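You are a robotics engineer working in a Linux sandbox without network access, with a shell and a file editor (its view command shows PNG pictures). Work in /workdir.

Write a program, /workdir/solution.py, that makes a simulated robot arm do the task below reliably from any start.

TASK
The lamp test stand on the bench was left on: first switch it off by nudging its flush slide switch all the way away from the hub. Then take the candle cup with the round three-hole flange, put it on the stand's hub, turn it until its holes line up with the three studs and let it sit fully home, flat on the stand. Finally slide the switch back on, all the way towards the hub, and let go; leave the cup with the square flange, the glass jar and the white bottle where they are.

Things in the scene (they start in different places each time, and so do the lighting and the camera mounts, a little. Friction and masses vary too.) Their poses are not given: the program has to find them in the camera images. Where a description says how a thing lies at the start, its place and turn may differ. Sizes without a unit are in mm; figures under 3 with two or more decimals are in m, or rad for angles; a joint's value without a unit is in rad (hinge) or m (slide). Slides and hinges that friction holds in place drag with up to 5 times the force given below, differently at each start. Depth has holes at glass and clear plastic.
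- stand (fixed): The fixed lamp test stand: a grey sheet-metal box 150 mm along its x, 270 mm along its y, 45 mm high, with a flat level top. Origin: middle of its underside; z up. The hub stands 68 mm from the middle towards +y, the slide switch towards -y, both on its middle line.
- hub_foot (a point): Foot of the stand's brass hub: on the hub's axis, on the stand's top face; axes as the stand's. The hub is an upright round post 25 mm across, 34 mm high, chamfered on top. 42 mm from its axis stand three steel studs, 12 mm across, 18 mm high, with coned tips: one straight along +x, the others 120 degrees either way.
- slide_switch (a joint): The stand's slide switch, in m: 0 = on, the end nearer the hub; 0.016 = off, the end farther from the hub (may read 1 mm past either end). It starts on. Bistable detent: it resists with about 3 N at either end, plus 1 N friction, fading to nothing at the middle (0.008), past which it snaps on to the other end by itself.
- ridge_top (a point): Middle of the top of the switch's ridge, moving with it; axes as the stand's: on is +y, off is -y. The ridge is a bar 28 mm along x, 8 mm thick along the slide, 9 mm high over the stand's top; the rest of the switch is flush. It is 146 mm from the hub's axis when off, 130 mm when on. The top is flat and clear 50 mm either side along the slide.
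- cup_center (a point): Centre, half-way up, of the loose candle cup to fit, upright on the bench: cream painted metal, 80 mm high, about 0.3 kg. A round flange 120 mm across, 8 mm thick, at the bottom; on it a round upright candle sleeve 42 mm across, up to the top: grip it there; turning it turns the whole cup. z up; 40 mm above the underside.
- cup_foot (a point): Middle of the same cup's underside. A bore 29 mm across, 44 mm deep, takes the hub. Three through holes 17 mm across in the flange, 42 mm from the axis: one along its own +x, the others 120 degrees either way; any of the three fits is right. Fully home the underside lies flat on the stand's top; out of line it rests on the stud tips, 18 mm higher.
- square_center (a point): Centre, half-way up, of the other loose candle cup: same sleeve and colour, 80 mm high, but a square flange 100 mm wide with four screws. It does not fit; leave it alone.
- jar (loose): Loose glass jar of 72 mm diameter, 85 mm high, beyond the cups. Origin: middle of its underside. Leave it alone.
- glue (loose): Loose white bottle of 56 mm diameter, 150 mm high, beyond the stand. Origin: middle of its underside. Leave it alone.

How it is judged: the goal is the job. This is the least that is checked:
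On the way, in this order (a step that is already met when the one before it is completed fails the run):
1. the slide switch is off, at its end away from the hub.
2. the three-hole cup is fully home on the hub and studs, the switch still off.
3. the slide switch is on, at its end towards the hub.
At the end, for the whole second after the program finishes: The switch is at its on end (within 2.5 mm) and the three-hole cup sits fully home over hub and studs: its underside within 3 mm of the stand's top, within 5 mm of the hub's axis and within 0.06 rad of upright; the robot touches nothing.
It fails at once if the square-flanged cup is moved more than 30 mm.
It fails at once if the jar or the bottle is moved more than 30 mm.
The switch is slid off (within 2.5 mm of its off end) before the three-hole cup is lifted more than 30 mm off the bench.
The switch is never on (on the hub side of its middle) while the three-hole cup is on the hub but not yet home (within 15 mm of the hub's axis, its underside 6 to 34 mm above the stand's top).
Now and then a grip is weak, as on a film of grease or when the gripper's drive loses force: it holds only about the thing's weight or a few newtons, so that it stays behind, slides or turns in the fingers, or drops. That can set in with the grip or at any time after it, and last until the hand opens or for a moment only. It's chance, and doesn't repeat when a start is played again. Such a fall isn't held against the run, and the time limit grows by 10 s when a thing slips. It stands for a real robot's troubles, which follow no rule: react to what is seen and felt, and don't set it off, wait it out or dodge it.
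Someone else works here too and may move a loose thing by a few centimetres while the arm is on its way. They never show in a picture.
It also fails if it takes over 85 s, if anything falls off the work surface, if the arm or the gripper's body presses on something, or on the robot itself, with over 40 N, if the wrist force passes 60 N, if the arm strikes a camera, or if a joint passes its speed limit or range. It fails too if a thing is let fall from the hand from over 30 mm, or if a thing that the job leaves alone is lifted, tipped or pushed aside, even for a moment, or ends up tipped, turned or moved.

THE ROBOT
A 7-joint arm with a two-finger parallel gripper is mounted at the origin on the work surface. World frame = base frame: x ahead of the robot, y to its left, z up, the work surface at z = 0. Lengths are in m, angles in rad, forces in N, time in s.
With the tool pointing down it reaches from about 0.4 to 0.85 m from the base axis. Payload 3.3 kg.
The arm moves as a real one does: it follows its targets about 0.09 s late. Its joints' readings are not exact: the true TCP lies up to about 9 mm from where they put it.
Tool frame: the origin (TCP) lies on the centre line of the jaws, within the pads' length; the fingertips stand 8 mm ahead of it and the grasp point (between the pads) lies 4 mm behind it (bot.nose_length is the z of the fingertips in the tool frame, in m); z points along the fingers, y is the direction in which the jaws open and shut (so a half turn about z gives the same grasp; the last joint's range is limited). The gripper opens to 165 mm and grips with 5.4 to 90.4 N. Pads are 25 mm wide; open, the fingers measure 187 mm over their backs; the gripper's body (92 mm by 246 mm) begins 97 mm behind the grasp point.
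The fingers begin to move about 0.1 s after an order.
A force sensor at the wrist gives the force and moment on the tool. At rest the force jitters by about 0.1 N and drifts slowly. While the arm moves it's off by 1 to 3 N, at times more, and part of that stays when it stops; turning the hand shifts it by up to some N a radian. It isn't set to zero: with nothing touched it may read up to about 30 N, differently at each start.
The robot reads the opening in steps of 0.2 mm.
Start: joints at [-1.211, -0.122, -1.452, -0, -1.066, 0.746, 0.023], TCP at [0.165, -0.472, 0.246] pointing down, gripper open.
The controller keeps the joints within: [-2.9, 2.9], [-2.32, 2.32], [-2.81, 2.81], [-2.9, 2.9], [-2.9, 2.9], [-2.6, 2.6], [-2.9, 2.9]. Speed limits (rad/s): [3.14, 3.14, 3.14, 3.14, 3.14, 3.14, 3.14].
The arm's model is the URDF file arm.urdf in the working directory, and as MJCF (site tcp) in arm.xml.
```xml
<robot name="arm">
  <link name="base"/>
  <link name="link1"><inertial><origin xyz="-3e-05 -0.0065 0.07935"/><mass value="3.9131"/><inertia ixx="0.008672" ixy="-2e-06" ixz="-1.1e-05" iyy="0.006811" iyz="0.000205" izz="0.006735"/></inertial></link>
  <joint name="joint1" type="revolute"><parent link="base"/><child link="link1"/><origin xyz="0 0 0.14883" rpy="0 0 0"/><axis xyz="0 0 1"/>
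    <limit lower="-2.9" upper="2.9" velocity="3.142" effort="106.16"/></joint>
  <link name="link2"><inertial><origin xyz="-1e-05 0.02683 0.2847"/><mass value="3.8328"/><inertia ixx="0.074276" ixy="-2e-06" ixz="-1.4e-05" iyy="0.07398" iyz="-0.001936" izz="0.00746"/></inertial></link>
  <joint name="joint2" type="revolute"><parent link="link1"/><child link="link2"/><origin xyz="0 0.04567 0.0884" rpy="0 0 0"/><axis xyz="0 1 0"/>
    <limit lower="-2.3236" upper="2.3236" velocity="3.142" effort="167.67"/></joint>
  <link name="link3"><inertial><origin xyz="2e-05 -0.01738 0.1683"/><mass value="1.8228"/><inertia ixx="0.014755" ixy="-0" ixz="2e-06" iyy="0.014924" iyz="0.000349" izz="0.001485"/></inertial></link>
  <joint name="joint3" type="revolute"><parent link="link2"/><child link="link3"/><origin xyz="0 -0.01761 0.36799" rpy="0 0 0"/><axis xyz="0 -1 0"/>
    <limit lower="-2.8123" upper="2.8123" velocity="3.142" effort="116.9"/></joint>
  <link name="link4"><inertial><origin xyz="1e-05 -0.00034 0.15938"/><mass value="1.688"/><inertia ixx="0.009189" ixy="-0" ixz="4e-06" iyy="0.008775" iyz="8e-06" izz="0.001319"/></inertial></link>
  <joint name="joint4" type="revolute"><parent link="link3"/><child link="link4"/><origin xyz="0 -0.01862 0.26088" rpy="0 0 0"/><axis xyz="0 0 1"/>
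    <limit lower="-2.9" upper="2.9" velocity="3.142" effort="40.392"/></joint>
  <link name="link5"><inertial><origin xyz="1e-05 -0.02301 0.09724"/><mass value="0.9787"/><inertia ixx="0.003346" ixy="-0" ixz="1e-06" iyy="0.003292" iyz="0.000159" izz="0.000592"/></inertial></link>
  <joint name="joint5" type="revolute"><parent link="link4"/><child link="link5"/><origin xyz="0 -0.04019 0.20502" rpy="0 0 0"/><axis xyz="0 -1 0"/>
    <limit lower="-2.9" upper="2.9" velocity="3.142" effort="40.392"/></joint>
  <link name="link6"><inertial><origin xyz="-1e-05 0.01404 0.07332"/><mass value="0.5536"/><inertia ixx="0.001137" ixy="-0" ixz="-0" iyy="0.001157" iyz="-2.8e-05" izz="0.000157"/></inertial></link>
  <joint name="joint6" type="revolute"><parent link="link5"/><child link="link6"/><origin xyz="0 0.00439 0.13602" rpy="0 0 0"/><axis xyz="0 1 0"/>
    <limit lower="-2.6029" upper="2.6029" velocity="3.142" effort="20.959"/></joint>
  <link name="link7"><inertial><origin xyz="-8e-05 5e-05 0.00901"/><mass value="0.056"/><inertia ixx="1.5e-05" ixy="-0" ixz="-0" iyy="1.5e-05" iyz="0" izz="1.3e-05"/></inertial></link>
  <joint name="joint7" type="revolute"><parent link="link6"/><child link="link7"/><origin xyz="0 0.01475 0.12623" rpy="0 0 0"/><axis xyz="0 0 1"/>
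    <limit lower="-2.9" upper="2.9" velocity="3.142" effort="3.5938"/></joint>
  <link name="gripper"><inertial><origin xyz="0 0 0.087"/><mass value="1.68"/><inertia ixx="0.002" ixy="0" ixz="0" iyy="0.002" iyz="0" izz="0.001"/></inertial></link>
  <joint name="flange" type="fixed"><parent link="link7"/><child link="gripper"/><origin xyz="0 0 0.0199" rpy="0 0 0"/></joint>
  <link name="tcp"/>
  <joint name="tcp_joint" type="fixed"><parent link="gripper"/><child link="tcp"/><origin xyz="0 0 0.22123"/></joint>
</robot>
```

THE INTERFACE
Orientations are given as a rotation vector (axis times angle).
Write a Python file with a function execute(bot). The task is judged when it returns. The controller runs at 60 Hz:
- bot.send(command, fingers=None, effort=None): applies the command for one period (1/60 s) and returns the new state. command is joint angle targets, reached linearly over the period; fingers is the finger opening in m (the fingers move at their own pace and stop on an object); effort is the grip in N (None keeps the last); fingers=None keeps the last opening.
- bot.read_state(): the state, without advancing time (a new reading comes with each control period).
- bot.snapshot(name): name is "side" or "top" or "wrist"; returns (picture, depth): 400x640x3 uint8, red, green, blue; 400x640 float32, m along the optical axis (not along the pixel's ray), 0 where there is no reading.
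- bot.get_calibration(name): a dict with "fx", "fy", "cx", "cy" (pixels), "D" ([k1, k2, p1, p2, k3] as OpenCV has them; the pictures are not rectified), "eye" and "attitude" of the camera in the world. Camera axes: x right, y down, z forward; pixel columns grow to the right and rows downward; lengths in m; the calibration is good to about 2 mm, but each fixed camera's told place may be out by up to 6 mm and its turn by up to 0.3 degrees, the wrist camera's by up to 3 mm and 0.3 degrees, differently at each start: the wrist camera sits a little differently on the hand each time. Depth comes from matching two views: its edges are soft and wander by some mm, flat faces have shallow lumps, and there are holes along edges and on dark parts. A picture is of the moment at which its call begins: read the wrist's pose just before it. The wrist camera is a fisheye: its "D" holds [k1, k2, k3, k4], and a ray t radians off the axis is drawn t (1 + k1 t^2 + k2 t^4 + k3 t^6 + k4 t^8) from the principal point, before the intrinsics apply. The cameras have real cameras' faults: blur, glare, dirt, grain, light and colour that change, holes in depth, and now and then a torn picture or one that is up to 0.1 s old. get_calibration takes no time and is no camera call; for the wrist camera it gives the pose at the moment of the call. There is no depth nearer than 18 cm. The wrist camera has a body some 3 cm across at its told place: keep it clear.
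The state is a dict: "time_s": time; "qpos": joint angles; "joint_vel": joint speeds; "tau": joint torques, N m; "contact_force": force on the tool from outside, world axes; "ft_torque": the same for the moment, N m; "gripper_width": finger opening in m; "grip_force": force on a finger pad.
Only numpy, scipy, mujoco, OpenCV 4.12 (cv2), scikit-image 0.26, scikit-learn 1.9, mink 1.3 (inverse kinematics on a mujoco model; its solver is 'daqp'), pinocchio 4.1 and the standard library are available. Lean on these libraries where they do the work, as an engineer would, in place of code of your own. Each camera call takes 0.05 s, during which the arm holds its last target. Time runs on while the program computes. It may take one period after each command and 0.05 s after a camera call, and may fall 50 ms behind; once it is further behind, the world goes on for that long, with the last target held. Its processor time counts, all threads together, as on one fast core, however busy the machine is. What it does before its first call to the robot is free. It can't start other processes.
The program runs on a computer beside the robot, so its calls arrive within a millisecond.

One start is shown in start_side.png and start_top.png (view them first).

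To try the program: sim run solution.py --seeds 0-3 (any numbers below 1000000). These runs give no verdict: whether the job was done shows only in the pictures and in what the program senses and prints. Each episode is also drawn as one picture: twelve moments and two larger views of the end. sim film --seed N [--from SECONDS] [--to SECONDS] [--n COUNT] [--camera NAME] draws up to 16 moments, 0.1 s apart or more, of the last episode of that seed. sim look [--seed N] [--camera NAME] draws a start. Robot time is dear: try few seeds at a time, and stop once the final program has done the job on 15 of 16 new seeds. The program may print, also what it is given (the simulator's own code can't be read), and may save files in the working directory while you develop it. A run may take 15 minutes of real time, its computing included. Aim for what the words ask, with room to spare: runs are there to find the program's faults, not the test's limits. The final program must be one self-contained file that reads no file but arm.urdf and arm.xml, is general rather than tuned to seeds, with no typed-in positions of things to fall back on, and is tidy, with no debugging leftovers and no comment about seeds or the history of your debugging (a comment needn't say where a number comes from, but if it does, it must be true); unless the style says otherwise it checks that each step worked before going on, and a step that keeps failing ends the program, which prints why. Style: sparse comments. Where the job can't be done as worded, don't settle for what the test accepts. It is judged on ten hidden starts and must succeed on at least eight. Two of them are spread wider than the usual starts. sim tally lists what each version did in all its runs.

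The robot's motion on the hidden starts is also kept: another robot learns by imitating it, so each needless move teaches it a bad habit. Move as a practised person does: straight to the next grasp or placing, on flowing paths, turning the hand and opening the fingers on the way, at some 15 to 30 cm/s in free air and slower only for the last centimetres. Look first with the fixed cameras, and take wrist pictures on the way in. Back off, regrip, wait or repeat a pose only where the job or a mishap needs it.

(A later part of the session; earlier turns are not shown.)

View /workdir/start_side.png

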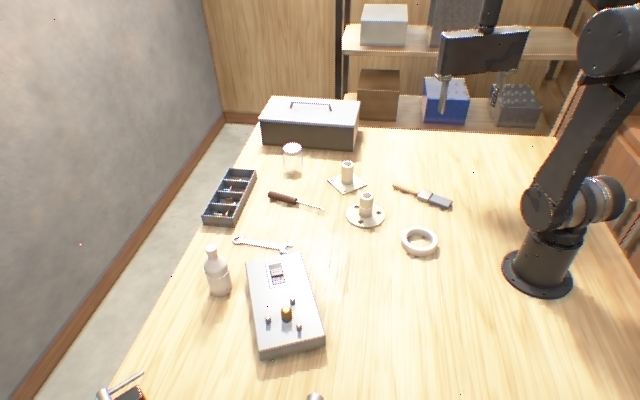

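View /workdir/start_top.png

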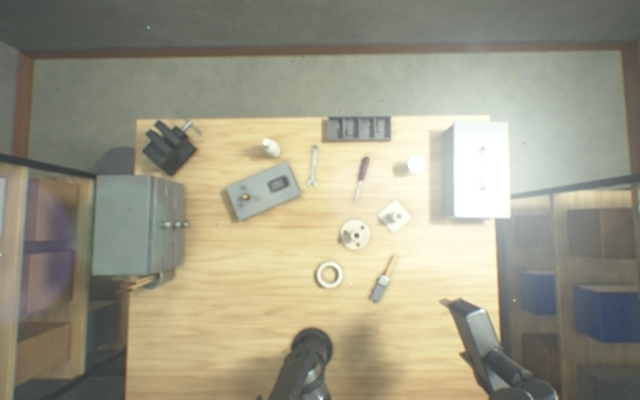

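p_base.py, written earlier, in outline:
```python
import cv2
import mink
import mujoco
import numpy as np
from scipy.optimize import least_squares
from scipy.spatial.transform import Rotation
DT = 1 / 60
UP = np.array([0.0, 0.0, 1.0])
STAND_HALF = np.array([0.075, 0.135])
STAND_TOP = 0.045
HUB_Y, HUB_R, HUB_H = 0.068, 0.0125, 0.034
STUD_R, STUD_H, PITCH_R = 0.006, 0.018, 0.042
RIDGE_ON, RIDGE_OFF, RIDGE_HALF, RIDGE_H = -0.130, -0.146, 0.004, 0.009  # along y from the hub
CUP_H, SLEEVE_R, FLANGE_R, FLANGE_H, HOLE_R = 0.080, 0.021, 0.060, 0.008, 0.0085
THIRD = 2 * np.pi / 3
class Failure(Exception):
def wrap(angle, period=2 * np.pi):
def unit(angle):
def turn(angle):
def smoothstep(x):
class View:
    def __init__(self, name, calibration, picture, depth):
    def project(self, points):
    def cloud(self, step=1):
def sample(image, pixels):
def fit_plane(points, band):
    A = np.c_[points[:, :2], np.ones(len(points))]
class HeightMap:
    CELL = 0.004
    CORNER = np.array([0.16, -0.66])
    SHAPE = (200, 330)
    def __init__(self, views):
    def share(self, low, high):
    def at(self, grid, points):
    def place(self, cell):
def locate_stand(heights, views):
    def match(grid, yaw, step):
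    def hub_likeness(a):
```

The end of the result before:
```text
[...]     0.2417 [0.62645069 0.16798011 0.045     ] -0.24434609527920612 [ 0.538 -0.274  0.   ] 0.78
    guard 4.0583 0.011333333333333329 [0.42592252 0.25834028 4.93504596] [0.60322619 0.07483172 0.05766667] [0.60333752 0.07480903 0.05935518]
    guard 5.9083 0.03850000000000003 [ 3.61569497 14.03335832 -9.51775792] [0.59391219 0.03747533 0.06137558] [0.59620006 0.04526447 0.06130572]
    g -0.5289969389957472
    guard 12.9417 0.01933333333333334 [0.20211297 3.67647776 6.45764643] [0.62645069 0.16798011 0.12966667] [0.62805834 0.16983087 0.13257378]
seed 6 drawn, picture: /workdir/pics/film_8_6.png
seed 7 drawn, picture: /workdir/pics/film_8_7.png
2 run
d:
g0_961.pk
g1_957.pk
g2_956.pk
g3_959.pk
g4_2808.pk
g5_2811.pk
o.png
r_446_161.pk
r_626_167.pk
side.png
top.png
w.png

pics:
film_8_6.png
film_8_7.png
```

```bash
cd /workdir; cat > v4.py <<'E'
import pickle,sys,cv2,numpy as np
np.set_printoptions(precision=4,suppress=True,linewidth=200)
o=pickle.load(open(sys.argv[1],'rb'))
ims=[]
for tag,(c,im,d,st) in o['pics']:
    i=im[:300,100:520,::-1].copy(); cv2.putText(i,f"{len(ims)} {tag} {st['time_s']:.2f}",(5,290),0,.6,(0,255,0),2); ims.append(i)
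while len(ims)%5: ims.append(ims[0]*0)
cv2.imwrite(sys.argv[2],np.vstack([np.hstack(ims[i:i+5]) for i in range(0,len(ims),5)]))
E
python v4.py d/r_446_161.pk d/a.png; python v4.py d/r_626_167.pk d/b.png
python - <<'E'
import pickle,numpy as np
np.set_printoptions(precision=2,suppress=True,linewidth=200)
L=pickle.load(open('/workdir/d/r_446_161.pk','rb'))['log']
for a,b,s in((1.6,2.1,1),(3.0,4.3,2),(4.3,5.9,3)):
  for r in L[(L[:,0]>a)&(L[:,0]<b)][::s]: print('%.2f'%r[0],r[1:4]*1e3,r[5:8]*1e3,r[8:11],r[14]*1e3)
  print()
print(L[::60,16:])
E
```

View /workdir/d/a.png

View /workdir/d/b.png

View /workdir/pics/film_8_6.png

```text
1.61 [ 311.09 -180.44  210.94] [ 301.85 -199.42  213.24] [-9.58  4.05  2.29] 0.477
1.62 [ 313.17 -176.29  210.47] [ 303.8  -195.19  212.75] [-9.2   4.92  0.97] 0.477
1.64 [ 315.25 -172.14  210.  ] [ 305.73 -190.95  212.25] [-9.49  5.09  0.68] 0.477
1.66 [ 317.33 -167.99  209.53] [ 307.67 -186.73  211.75] [-9.99  4.51  1.49] 0.477
1.68 [ 319.41 -163.83  209.06] [ 309.65 -182.52  211.26] [-10.66   3.51   1.52] 0.477
1.69 [ 321.48 -159.68  208.59] [ 311.64 -178.32  210.78] [-10.59   4.78   0.22] 0.477
1.71 [ 323.56 -155.53  208.12] [ 313.63 -174.13  210.3 ] [-10.53   5.14   0.61] 0.477
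1.73 [ 325.64 -151.38  207.65] [ 315.63 -169.94  209.83] [-9.38  4.75  0.59] 0.477
1.79 [ 333.96 -134.77  205.77] [ 323.11 -153.89  208.2 ] [-3.51 14.36  0.17] 0.477
1.81 [ 336.04 -130.62  205.3 ] [ 324.1  -151.77  207.96] [-9.63  2.13 -0.34] 0.477
1.82 [ 338.11 -126.47  204.83] [ 325.04 -149.73  207.65] [-8.93  4.81  3.76] 0.477
1.84 [ 340.19 -122.32  204.35] [ 326.44 -146.64  207.12] [-13.32  -5.58  -1.82] 0.477
1.86 [ 342.27 -118.17  203.88] [ 328.63 -141.64  206.72] [-11.09   0.7    0.68] 0.477
1.88 [ 344.35 -114.02  203.41] [ 331.39 -135.76  206.3 ] [-11.23   1.5    0.63] 0.477
1.89 [ 346.43 -109.86  202.94] [ 334.11 -130.13  205.83] [-8.07  7.51  1.61] 0.477
1.91 [ 348.51 -105.71  202.47] [ 336.73 -124.97  205.36] [-9.99  2.41  0.93] 0.477
1.93 [ 350.59 -101.56  202.  ] [ 339.45 -119.73  204.91] [-7.28  8.94 -0.42] 0.477
1.94 [352.66 -97.41 201.53] [ 342.02 -115.17  204.47] [-8.13  6.67 -1.  ] 0.477
1.96 [354.74 -93.26 201.06] [ 344.48 -111.12  204.02] [-9.54  2.05 -0.75] 0.477
1.98 [356.82 -89.11 200.59] [ 346.93 -106.98  203.6 ] [-7.34  2.76 -0.12] 0.477
1.99 [358.9  -84.95 200.12] [ 349.08 -102.76  203.18] [-8.22  2.27  1.13] 0.477
2.01 [360.98 -80.8  199.65] [351.08 -98.48 202.65] [-7.34  2.92  0.15] 0.477
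2.02 [363.06 -76.65 199.18] [352.96 -94.17 202.01] [-8.13  2.77  1.03] 0.477
2.09 [371.37 -60.04 197.3 ] [359.11 -79.66 199.33] [-7.3   8.55  0.2 ] 0.477

3.01 [434.59  66.21  75.89] [433.86  67.62  87.95] [-7.37  0.69 -1.53] 0.477
3.04 [434.59  66.21  72.94] [433.4   67.54  82.56] [-8.36  1.37 -0.84] 0.477
3.08 [434.59  66.21  70.79] [433.12  67.49  78.21] [-7.41  0.9  -0.3 ] 0.477
3.11 [434.59  66.21  69.46] [433.12  67.49  74.84] [-7.59  0.61 -0.13] 0.477
3.14 [434.59  66.21  68.67] [433.34  67.52  72.37] [-7.09  1.75 -0.  ] 0.477
3.17 [434.59  66.21  68.  ] [433.62  67.56  70.72] [-7.16  1.15  0.38] 0.477
3.21 [434.59  66.21  67.33] [433.93  67.54  69.64] [-6.96  0.76  1.26] 0.477
3.24 [434.59  66.21  66.67] [434.26  67.47  68.87] [-7.25  0.84  1.04] 0.477
3.27 [434.59  66.21  66.  ] [434.56  67.36  68.22] [-7.4   0.13  0.77] 0.477
3.31 [434.59  66.21  65.33] [434.76  67.24  67.58] [-7.03  0.37  0.69] 0.477
3.34 [434.59  66.21  64.67] [434.87  67.12  66.92] [-7.18  1.19  0.96] 0.477
3.38 [434.59  66.21  64.  ] [434.91  66.99  66.23] [-7.53  0.26  0.96] 0.477
3.41 [434.59  66.21  63.33] [434.91  66.87  65.51] [-7.63  0.93  0.97] 0.477
3.44 [434.59  66.21  62.67] [434.89  66.76  64.77] [-7.15  0.84  1.09] 0.477
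3.48 [434.59  66.21  62.  ] [434.85  66.66  64.03] [-7.56  0.55  1.31] 0.477
3.51 [434.59  66.21  61.33] [434.82  66.57  63.29] [-6.9   0.47  0.51] 0.477
3.54 [434.59  66.21  60.67] [434.79  66.48  62.55] [-7.49 -0.06  0.33] 0.477
3.58 [434.59  66.21  60.  ] [434.75  66.42  61.82] [-7.37  0.07  0.81] 0.477
3.61 [434.59  66.21  59.33] [434.73  66.36  61.09] [-7.59 -0.06  1.03] 0.477
3.64 [434.59  66.21  58.67] [434.71  66.31  60.38] [-7.88  0.3   0.62] 0.477
3.67 [434.59  66.21  58.  ] [434.68  66.27  59.67] [-7.85  0.54 -0.18] 0.477
3.71 [434.59  66.21  57.33] [434.67  66.24  58.96] [-7.85  0.36  0.68] 0.477
3.74 [434.59  66.21  57.  ] [434.67  66.21  58.77] [-7.69  0.93  4.49] 0.477
3.77 [434.59  66.21  57.  ] [434.66  66.21  58.72] [-7.8   0.62  7.1 ] 0.477
3.81 [434.59  66.21  57.  ] [434.66  66.22  58.71] [-8.14  0.53  8.85] 0.477
3.84 [434.59  66.21  57.  ] [434.67  66.22  58.71] [-8.05  0.43  9.  ] 0.477
3.88 [434.59  66.21  57.  ] [434.67  66.22  58.72] [-8.24  0.55  8.54] 0.477
3.91 [434.59  66.21  57.  ] [434.67  66.22  58.72] [-8.24  0.64  8.31] 0.477
3.94 [434.59  66.21  57.  ] [434.67  66.22  58.71] [-8.24  0.72  8.39] 0.477
3.98 [434.59  66.21  57.  ] [434.67  66.22  58.71] [-8.24  0.91  8.77] 0.477
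4.01 [434.59  66.21  60.71] [434.67  66.22  58.71] [-8.21  0.92  8.39] 0.477
4.04 [434.59  66.21  60.71] [434.67  66.22  58.75] [-7.67  0.78  4.89] 0.477
4.08 [434.59  66.21  60.71] [434.67  66.22  58.75] [-7.84  0.7   4.69] 0.477
4.11 [434.59  66.21  60.71] [434.67  66.22  58.75] [-7.62  0.6   4.99] 0.477
4.14 [434.59  66.21  60.71] [434.67  66.22  58.75] [-7.76  0.83  4.58] 0.477
4.17 [434.59  66.21  60.71] [434.67  66.22  58.75] [-7.89  0.95  4.23] 0.477
4.21 [434.59  66.21  60.71] [434.66  66.22  58.76] [-7.46  0.82  3.44] 0.477
4.24 [434.59  66.21  60.71] [434.65  66.22  58.78] [-6.6   0.91  1.86] 0.477

4.31 [434.53  65.71  60.71] [434.35  66.15  58.8 ] [-7.18  0.88  1.18] 0.477
4.36 [434.34  64.22  60.71] [433.94  65.76  58.83] [-7.07  2.02  0.92] 0.477
4.41 [434.16  62.73  60.71] [433.59  64.67  59.09] [-7.87  0.95  0.21] 0.477
4.46 [433.98  61.25  60.71] [433.73  63.37  59.6 ] [-7.51  0.76  0.17] 0.477
4.51 [433.8   59.76  60.71] [434.05  61.98  60.19] [-7.66 -0.08  0.84] 0.477
4.56 [433.61  58.27  60.71] [434.38  60.56  60.8 ] [-7.7   0.28  0.82] 0.477
4.61 [433.43  56.78  60.71] [434.7   59.13  61.41] [-7.74  0.23  1.23] 0.477
4.66 [433.25  55.29  60.71] [434.91  57.69  61.81] [-7.79  0.24  1.27] 0.477
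4.71 [433.06  53.8   60.71] [434.72  56.18  61.87] [-7.81  0.45  1.26] 0.477
4.76 [432.88  52.31  60.71] [434.29  54.65  61.74] [-7.29  0.2   1.16] 0.477
4.81 [432.7   50.82  60.71] [433.85  53.12  61.56] [-7.24  0.51  0.75] 0.477
4.86 [432.52  49.34  60.71] [433.45  51.6   61.38] [-7.31  0.58  0.73] 0.477
4.91 [432.33  47.85  60.71] [433.33  50.94  61.35] [-6.41  6.67  0.82] 0.477
4.96 [432.15  46.36  60.71] [433.25  50.51  61.39] [-5.46  8.07  0.03] 0.477
5.01 [431.97  44.87  60.71] [433.11  49.26  61.39] [-5.32  7.18  0.22] 0.477
5.06 [431.78  43.38  60.71] [432.96  47.83  61.38] [-5.81  6.71  0.98] 0.477
5.11 [431.6   41.89  60.71] [432.8   46.35  61.37] [-5.66  5.65  0.25] 0.477
5.16 [431.42  40.4   60.71] [432.64  44.82  61.37] [-6.6   5.4   1.03] 0.477
5.21 [431.24  38.91  60.71] [432.47  43.26  61.35] [-7.34  4.54  1.43] 0.477
5.26 [431.05  37.42  60.71] [432.28  41.58  61.34] [-7.08  4.26  1.33] 0.477
5.31 [430.87  35.94  60.71] [432.04  39.47  61.3 ] [-6.9   3.26  1.62] 0.477
5.36 [430.69  34.45  60.71] [431.78  37.18  61.27] [-6.21  2.32  1.32] 0.477
5.41 [430.51  32.96  60.71] [431.49  35.06  61.17] [-6.6   1.06  1.6 ] 0.477
5.46 [430.32  31.47  60.71] [431.48  34.83  61.21] [-5.56  9.43  2.42] 0.477
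5.51 [430.14  29.98  60.71] [431.45  34.71  61.26] [-4.71 11.89  1.62] 0.477
5.56 [429.96  28.49  60.71] [431.45  34.61  61.29] [-4.85 14.13  1.63] 0.477
5.61 [429.9   28.    60.71] [431.44  34.52  61.32] [-5.18 16.78  1.61] 0.477
5.66 [429.9   28.    60.71] [431.43  34.49  61.34] [-4.69 16.96  1.43] 0.477
5.71 [429.9   28.    60.71] [431.43  34.49  61.34] [-4.92 17.12  1.25] 0.477
5.76 [429.9   28.    60.71] [431.43  34.49  61.34] [-5.09 17.23  1.49] 0.477
5.81 [429.9   28.    60.71] [431.43  34.5   61.34] [-5.06 16.79  1.35] 0.477

[[-1.21 -0.12 -1.45  0.   -1.07  0.74  0.02]
 [-0.81 -0.44 -1.75  0.   -1.08  0.75 -0.44]
 [ 0.02 -0.42 -1.8   0.   -1.04  0.72 -1.24]
 [ 0.18 -0.27 -1.94  0.   -0.9   0.57 -1.27]
 [ 0.17 -0.27 -1.94 -0.   -0.9   0.56 -1.28]
 [ 0.1  -0.29 -1.96  0.01 -0.9   0.56 -1.35]
 [-0.02 -0.26 -1.74 -0.   -0.99  0.68 -1.15]
 [-0.44  0.33 -1.22 -0.   -0.97  0.62 -0.81]
 [-0.44  0.36 -1.3   0.   -0.92  0.56 -0.81]
 [-0.37  0.22 -1.25  0.   -1.01  0.66 -0.83]
 [ 0.22 -0.19 -1.66 -0.   -1.01  0.67 -0.44]
 [ 0.37 -0.2  -1.73  0.   -0.97  0.64 -0.29]
 [ 0.37 -0.19 -1.76  0.   -0.96  0.62 -0.29]]
```

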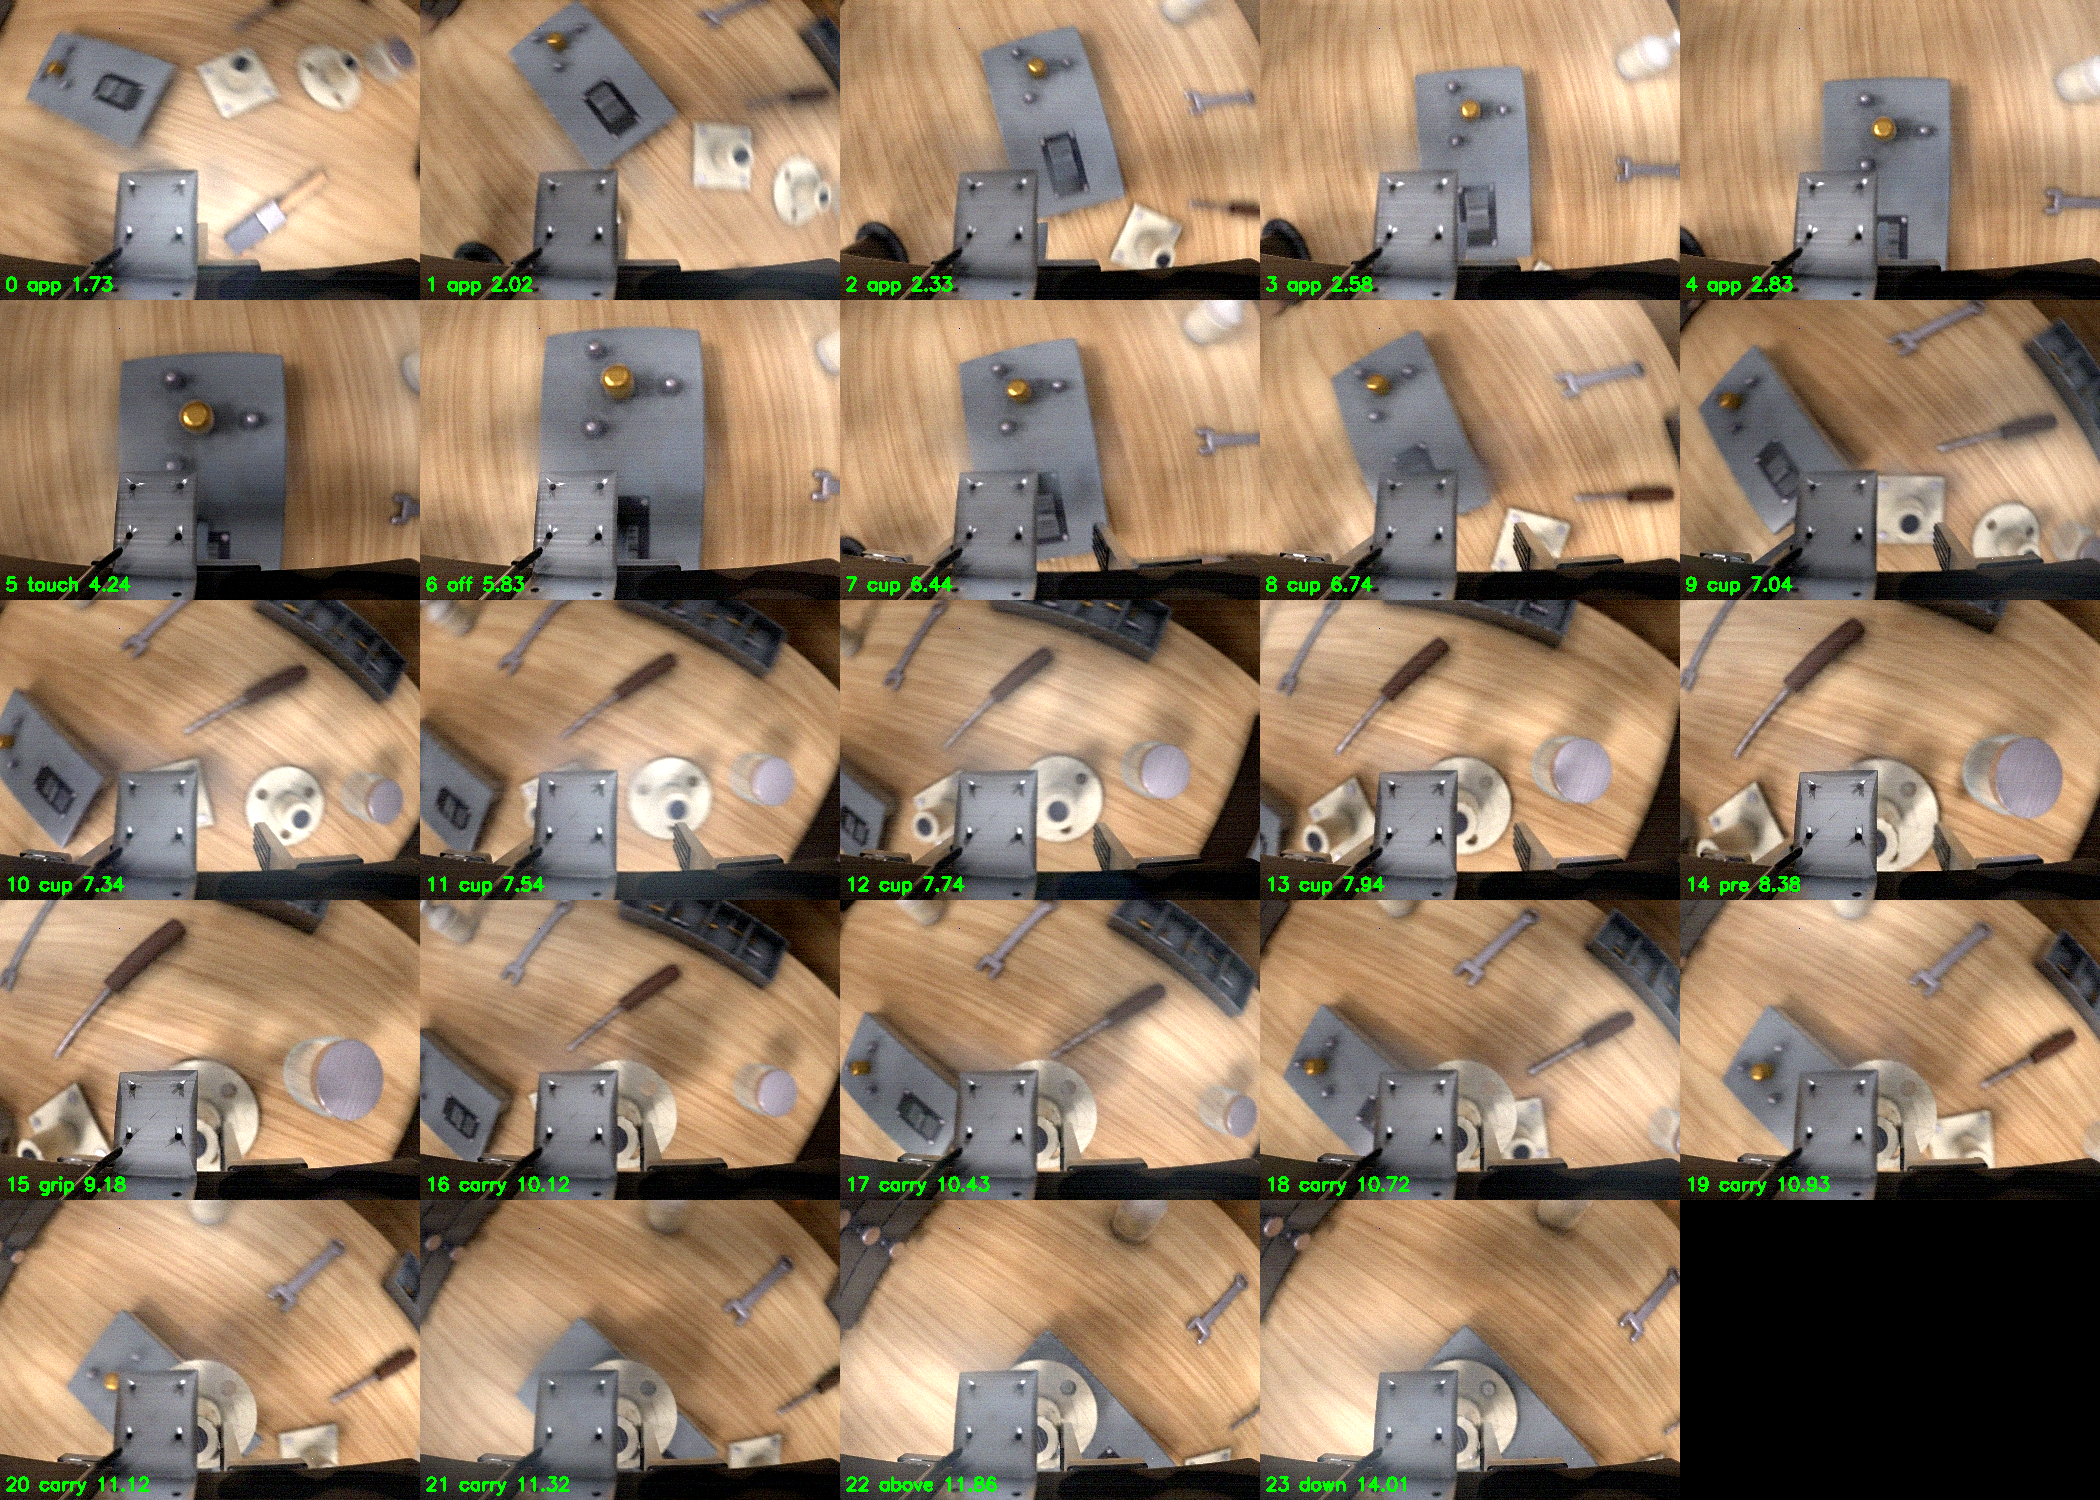

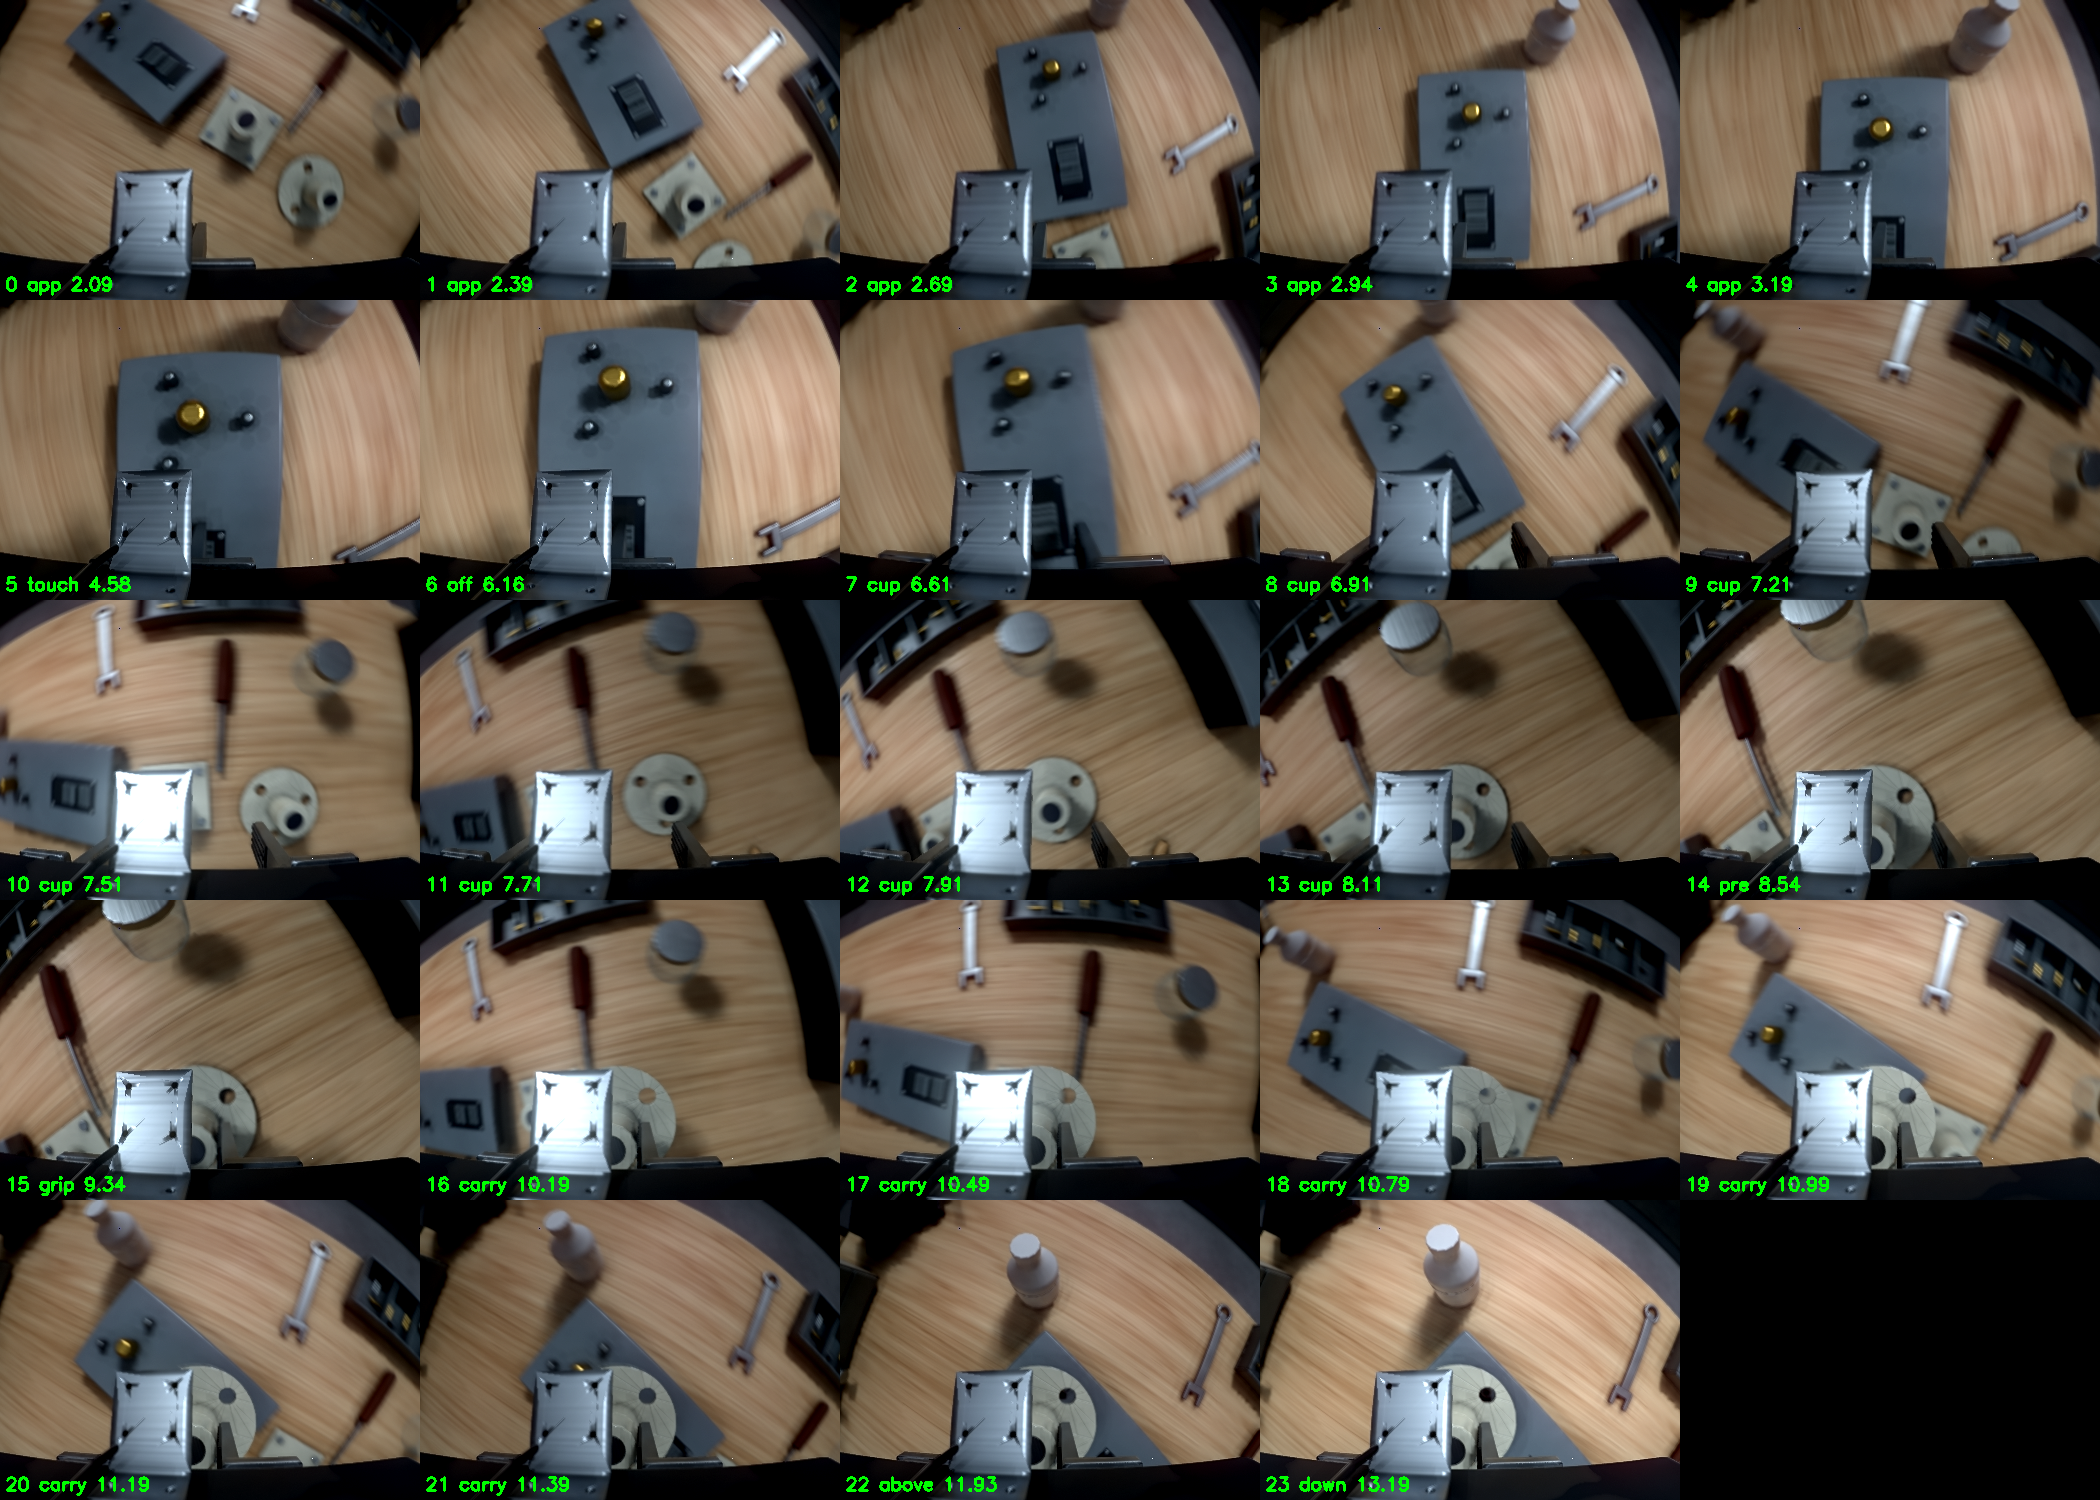

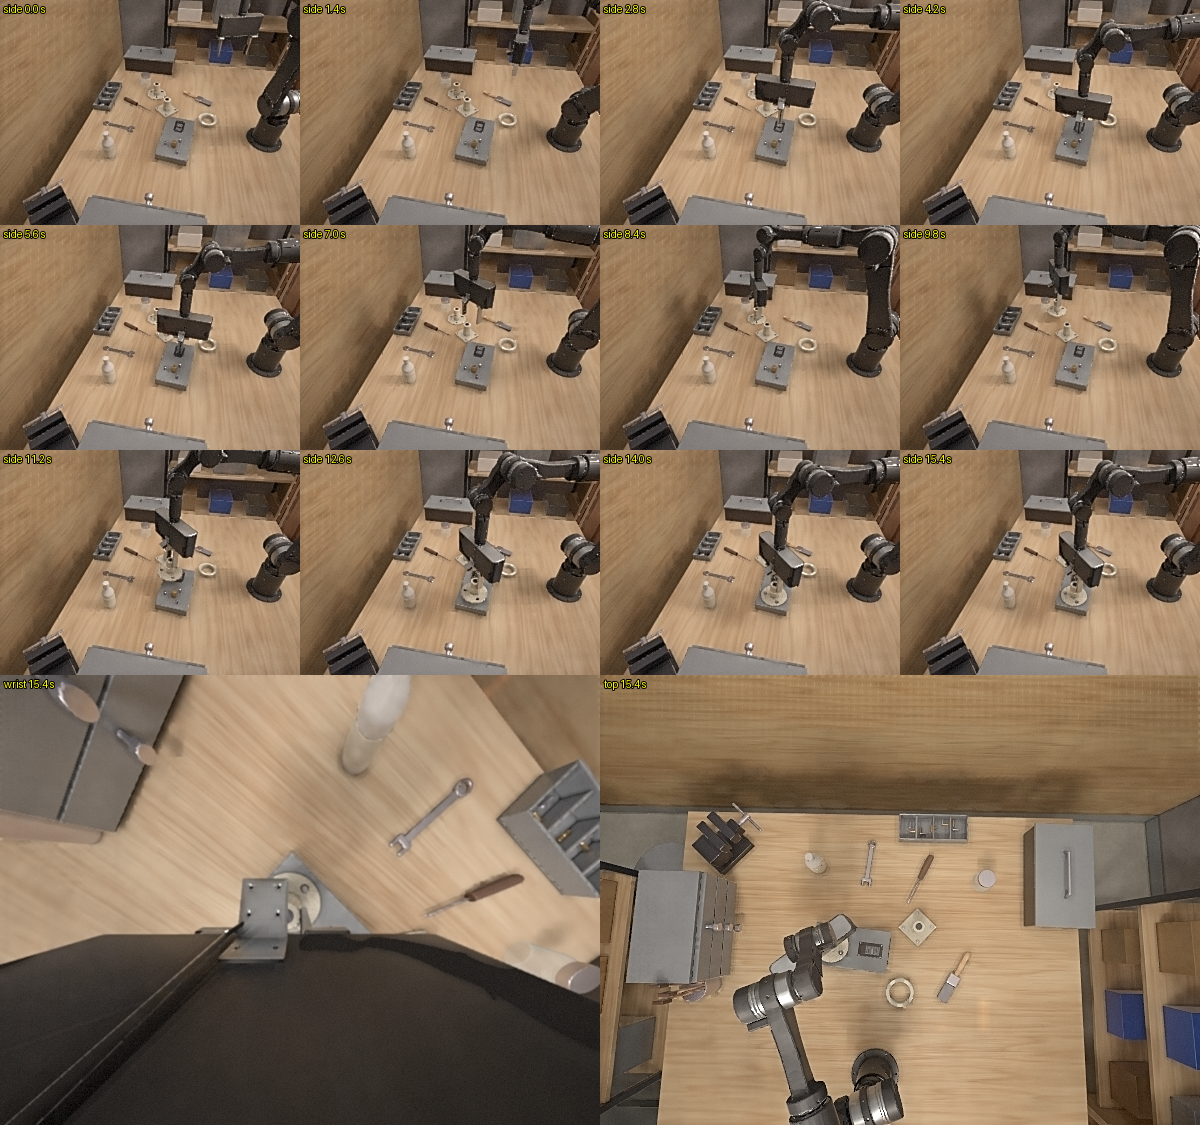

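```bash
cd /workdir; cat > v5.py <<'E'
from p_base import *
import pickle
np.set_printoptions(precision=2,suppress=True,linewidth=200)
rows=[]
for f in ('d/r_446_161.pk','d/r_626_167.pk'):
    o=pickle.load(open(f,'rb')); L=o['log']
    dF=np.linalg.norm(L[:,8:11]-L[0,8:11],axis=1); print([(round(L[i,0],2),round(dF[i])) for i in np.nonzero(dF>18)[0]])
    for r in L[(L[:,0]>8.3)&(L[:,0]<10)][::4]: print('%.2f'%r[0],r[1:4]*1e3,r[5:8]*1e3,r[8:11],r[11:14],r[14]*1e3,r[15])
    def ov(i,c,yaw,half=.1):
        v=View('wrist',*o['pics'][i][1][:3]); g=np.stack(np.meshgrid(np.linspace(-half,half,400),np.linspace(half,-half,400),[0.]),-1)[:,:,0]@turn(yaw).T
        im=sample(v.picture,v.project(c+g))[...,::-1]; im=((im/255)**.7*255).astype('u1')
        im[::40,::4]=(0,255,0); im[::4,::40]=(0,255,0); return im
    ey=unit(o['yaw']+np.pi/2)
    rows.append(np.hstack([ov(2,o['hub']-.138*ey,o['yaw']),ov(9 if '446' in f else 10,o['hub']-.138*ey,o['yaw']),ov(5,o['hub']+.005*UP,o['yaw']),ov(11,o['cup']+.085*UP,0),ov(13,o['cup']+.013*UP,0)]))
    for i in (2,3,5,6,12,13,15,21,22):
        v=View('wrist',*o['pics'][i][1][:3]); P=v.cloud(3); P=P[np.linalg.norm(P[:,:2]-v.eye[:2],axis=1)<.25]
        a=P[np.abs(P[:,2])<.02]; b=P[np.abs(P[:,2]-.05)<.015]
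        pa=fit_plane(a,.004); print(i,len(a),len(b),pa[:2]*1e3,(pa@[*v.eye[:2],1])*1e3, np.median(b[:,2]-np.c_[b[:,:2],np.ones(len(b))]@pa)*1e3, np.median(b[:,2])*1e3)
cv2.imwrite('d/o.png',np.vstack(rows))
E
python v5.py
```

View /workdir/d/o.png

```text
[(np.float64(6.06), 21), (np.float64(6.08), 24), (np.float64(6.09), 27), (np.float64(6.11), 30), (np.float64(6.12), 29), (np.float64(6.14), 30), (np.float64(6.16), 29), (np.float64(6.18), 19), (np.float64(10.84), 21), (np.float64(11.04), 21), (np.float64(11.24), 22)]
8.31 [ 598. -294.   58.] [ 596.88 -295.18   58.6 ] [-8.28  4.3  -0.05] [0.16 0.22 0.32] 100.011 0.0
8.38 [ 598. -294.   58.] [ 597.64 -295.02   58.54] [-8.4   4.65  0.95] [0.17 0.22 0.33] 100.011 0.0
8.49 [ 598. -294.   58.] [ 598.22 -294.57   58.57] [-8.12  4.81  0.87] [0.17 0.23 0.34] 100.011 0.0
8.56 [ 598. -294.   58.] [ 598.37 -294.33   58.58] [-8.1   5.02  1.05] [0.17 0.22 0.33] 96.99 0.0
8.62 [ 598. -294.   58.] [ 598.44 -294.15   58.54] [-8.29  4.7   1.13] [0.18 0.23 0.33] 83.634 0.0
8.69 [ 598. -294.   58.] [ 598.41 -294.     58.44] [-8.44  4.9   1.31] [0.18 0.22 0.33] 66.939 0.0
8.76 [ 598. -294.   58.] [ 598.37 -293.93   58.37] [-8.3   4.82  1.17] [0.17 0.22 0.33] 49.608 0.0
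8.82 [ 598. -294.   58.] [ 598.46 -293.98   58.33] [-8.54  5.39  2.22] [0.13 0.21 0.34] 41.339999999999996 40.00150350853801
8.89 [ 598. -294.   58.] [ 598.48 -293.97   58.35] [-8.64  4.77  1.08] [0.01 0.2  0.34] 41.339999999999996 39.998602867126465
8.96 [ 598. -294.   58.] [ 598.48 -293.97   58.34] [-8.41  4.54  1.08] [0.   0.2  0.34] 41.339999999999996 39.998920038342476
9.03 [ 598. -294.   58.] [ 598.48 -293.97   58.34] [-8.19  4.65  1.62] [0.06 0.2  0.33] 41.657999999999994 15.680771470069885
9.09 [ 598. -294.   58.] [ 598.48 -293.98   58.33] [-8.23  4.44  1.66] [0.07 0.21 0.33] 41.657999999999994 12.915833741426468
9.16 [ 598. -294.   58.] [ 598.48 -293.97   58.32] [-8.37  4.51  1.94] [0.08 0.22 0.34] 41.657999999999994 12.768073081970215
9.28 [ 598.   -294.     58.94] [ 598.48 -293.97   58.31] [-8.21  4.53  2.11] [0.08 0.21 0.33] 41.657999999999994 12.759187817573547
9.34 [ 598.   -294.     62.77] [ 598.47 -293.97   58.32] [-6.92  3.8   0.88] [-0.07 -0.07  0.33] 41.657999999999994 12.759900391101837
9.41 [ 598.   -294.     69.77] [ 597.17 -293.38   59.16] [-7.05  4.41 -2.17] [-0.05  0.1   0.31] 41.657999999999994 12.759028842774569
9.47 [ 598.   -294.     79.88] [ 595.68 -292.86   63.95] [-9.07  4.72 -2.84] [-0.08  0.19  0.34] 41.817 12.760300804002327
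9.54 [ 598.  -294.    93.1] [ 595.5  -292.6    73.43] [-8.73  4.79 -4.25] [0.17 0.19 0.32] 41.339999999999996 39.926985745551065
9.61 [ 597.89 -293.67  109.42] [ 595.48 -292.52   86.79] [-8.6   4.32 -3.49] [0.19 0.27 0.34] 41.339999999999996 39.92482601919619
9.68 [ 596.95 -290.84  127.17] [ 596.2  -292.77  103.54] [-8.46  3.34 -3.48] [-0.05  0.22  0.35] 41.339999999999996 39.92761896690354
9.74 [ 594.94 -284.8   142.37] [ 596.35 -290.92  121.55] [-8.16  1.7  -0.84] [-0.05  0.14  0.31] 41.339999999999996 39.92779804080783
9.81 [ 591.88 -275.63  154.24] [ 595.18 -285.82  138.17] [-6.87  2.15  0.  ] [-0.06  0.16  0.32] 41.339999999999996 39.92848715701257
9.88 [ 587.84 -263.5   162.71] [ 592.58 -277.22  151.68] [-8.52  5.26 -3.16] [0.02 0.27 0.33] 41.339999999999996 39.92780567816226
9.94 [ 582.71 -248.09  168.  ] [ 589.83 -265.91  162.66] [-8.53  3.01 -0.61] [-0.05  0.16  0.32] 41.339999999999996 39.927866159923724
2 3073 1877 [10.57 -1.95] 8.366363344326908 45.043482141472715 53.50653052339538
3 3460 1800 [10.74 -0.74] 8.443620377912687 45.02574949508987 53.50273451054727
5 4760 2703 [10.78 -0.18] 8.366785945433872 44.997820664706424 53.37317513546791
6 4224 3064 [10.86 -1.43] 8.30256881354713 45.01516994428349 53.2893528968249
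12 4861 184 [ 9.64 -5.16] 9.48215294917391 32.936492708970576 44.15848985602866
13 5551 161 [ 8.93 -5.15] 9.514634717722625 32.05669817023099 43.038631640707315
15 6509 81 [ 8.88 -5.45] 9.439966698213954 26.4667321089464 36.52852566387599
21 4479 446 [10.1   1.95] 9.000076001243581 44.930520949929054 53.533810875376176
22 4805 545 [9.93 3.96] 8.98257131649352 44.975109014281685 53.481773635305096
[(np.float64(2.51), 18), (np.float64(6.38), 19), (np.float64(6.39), 25), (np.float64(6.41), 26), (np.float64(6.42), 29), (np.float64(6.44), 31), (np.float64(6.46), 32), (np.float64(6.48), 32), (np.float64(6.49), 32)]
8.31 [ 538.   -274.     61.23] [ 536.52 -275.6    70.26] [ 0.7  -4.24 -1.63] [-0.12 -0.06  0.06] 100.011 0.0
8.38 [ 538.   -274.     58.55] [ 536.17 -275.27   62.85] [-0.16 -4.06 -2.57] [-0.09  0.03  0.05] 100.011 0.0
8.44 [ 538. -274.   58.] [ 536.53 -275.     59.34] [ 0.14 -3.07 -0.49] [-0.07  0.    0.05] 100.011 0.0
8.51 [ 538. -274.   58.] [ 537.24 -274.89   58.52] [ 0.   -3.74  0.42] [-0.08 -0.    0.05] 100.011 0.0
8.62 [ 538. -274.   58.] [ 538.05 -274.65   58.6 ] [ 0.22 -3.73  0.84] [-0.07  0.01  0.05] 100.011 0.0
8.69 [ 538. -274.   58.] [ 538.19 -274.45   58.6 ] [ 0.11 -4.05  0.47] [-0.08  0.    0.05] 100.011 0.0
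8.76 [ 538. -274.   58.] [ 538.27 -274.3    58.6 ] [ 0.17 -4.07  0.71] [-0.08  0.    0.05] 90.948 0.0
8.82 [ 538. -274.   58.] [ 538.31 -274.2    58.55] [ 0.37 -3.88  0.33] [-0.08  0.01  0.05] 75.52499999999999 0.0
8.89 [ 538. -274.   58.] [ 538.32 -274.13   58.46] [ 0.38 -3.91  0.29] [-0.09 -0.01  0.06] 58.352999999999994 0.0
8.96 [ 538. -274.   58.] [ 538.33 -273.92   58.34] [ 2.26 -0.69  4.84] [-0.56  0.25  0.05] 41.498999999999995 38.14625144004822
9.03 [ 538. -274.   58.] [ 538.37 -273.86   58.33] [ 0.09 -3.53  1.1 ] [-0.07  0.    0.05] 41.339999999999996 39.999770522117615
9.09 [ 538. -274.   58.] [ 538.37 -273.86   58.33] [ 0.11 -3.5   1.15] [-0.05 -0.01  0.04] 41.339999999999996 39.99992251396179
9.16 [ 538. -274.   58.] [ 538.37 -273.86   58.32] [ 0.04 -3.58  1.71] [-0.03  0.01  0.05] 41.339999999999996 39.99999225139618
9.22 [ 538. -274.   58.] [ 538.37 -273.86   58.32] [ 0.09 -3.47  2.16] [-0.03  0.01  0.04] 41.339999999999996 39.99994933605194
9.29 [ 538. -274.   58.] [ 538.37 -273.85   58.32] [ 0.08 -3.55  2.12] [-0.03  0.    0.05] 41.339999999999996 39.999956488609314
9.41 [ 538.   -274.     58.31] [ 538.37 -273.86   58.31] [ 0.03 -3.45  2.79] [-0.03  0.01  0.05] 41.339999999999996 40.00002980232239
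9.47 [ 538.   -274.     60.46] [ 538.37 -273.86   58.31] [ 0.02 -3.54  2.63] [-0.02  0.01 -0.01] 41.339999999999996 40.00029981136322
9.54 [ 538.   -274.     65.88] [ 538.07 -273.7    58.36] [ 1.66 -3.83 -3.07] [-0.16 -0.2   0.04] 41.339999999999996 40.00016391277313
9.61 [ 538.   -274.     74.43] [ 535.6  -272.51   60.48] [-1.02 -2.17 -4.56] [-0.06  0.02  0.04] 41.339999999999996 40.0001335144043
9.68 [ 538.  -274.    86.1] [ 533.69 -271.64   67.94] [-0.47 -2.48 -4.29] [-0.06  0.03  0.05] 41.339999999999996 39.999693632125854
9.74 [ 538.   -273.99  100.88] [ 534.11 -271.91   79.72] [-0.37 -3.91 -4.16] [-0.09  0.03  0.04] 41.339999999999996 39.99949336051941
9.81 [ 538.28 -272.59  118.54] [ 536.15 -272.83   94.39] [ 0.78 -5.73 -4.72] [-0.23 -0.16  0.05] 41.339999999999996 39.99874413013458
9.88 [ 539.19 -268.07  135.07] [ 537.21 -272.02  111.63] [ 1.01 -4.35 -2.27] [-0.23  0.02  0.05] 41.339999999999996 39.998964071273804
9.94 [ 540.75 -260.27  148.59] [ 538.55 -268.38  128.67] [ 0.19 -6.72 -0.6 ] [-0.25  0.02  0.04] 41.339999999999996 39.99881386756897
2 3134 1922 [12.22 -3.79] 6.328982671048613 45.19095841890963 51.67730850698685
3 3381 1842 [13.19 -2.64] 6.457625576242618 45.19445446884004 51.70362886792332
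5 4681 2698 [12.99 -2.39] 6.723046414576177 45.1350163487334 51.80088622605363
6 4289 3063 [12.96 -3.21] 6.687185781553812 45.09043399126943 51.710935994397914
12 4986 90 [ 7.73 -5.33] 6.8674931175205565 41.54939498216928 49.60670718646068
13 5776 85 [ 7.34 -5.5 ] 6.921829248037553 41.9891969263189 49.65511758402502
15 7049 98 [ 7.59 -5.78] 6.9747844153179575 38.65896507722204 46.16261165951792
21 3942 823 [10.37 -1.36] 6.965550355352308 45.02690797272048 51.75330576256593
22 4432 543 [ 9.84 -0.33] 7.125316085109745 45.05216543473781 51.89930229241896
```

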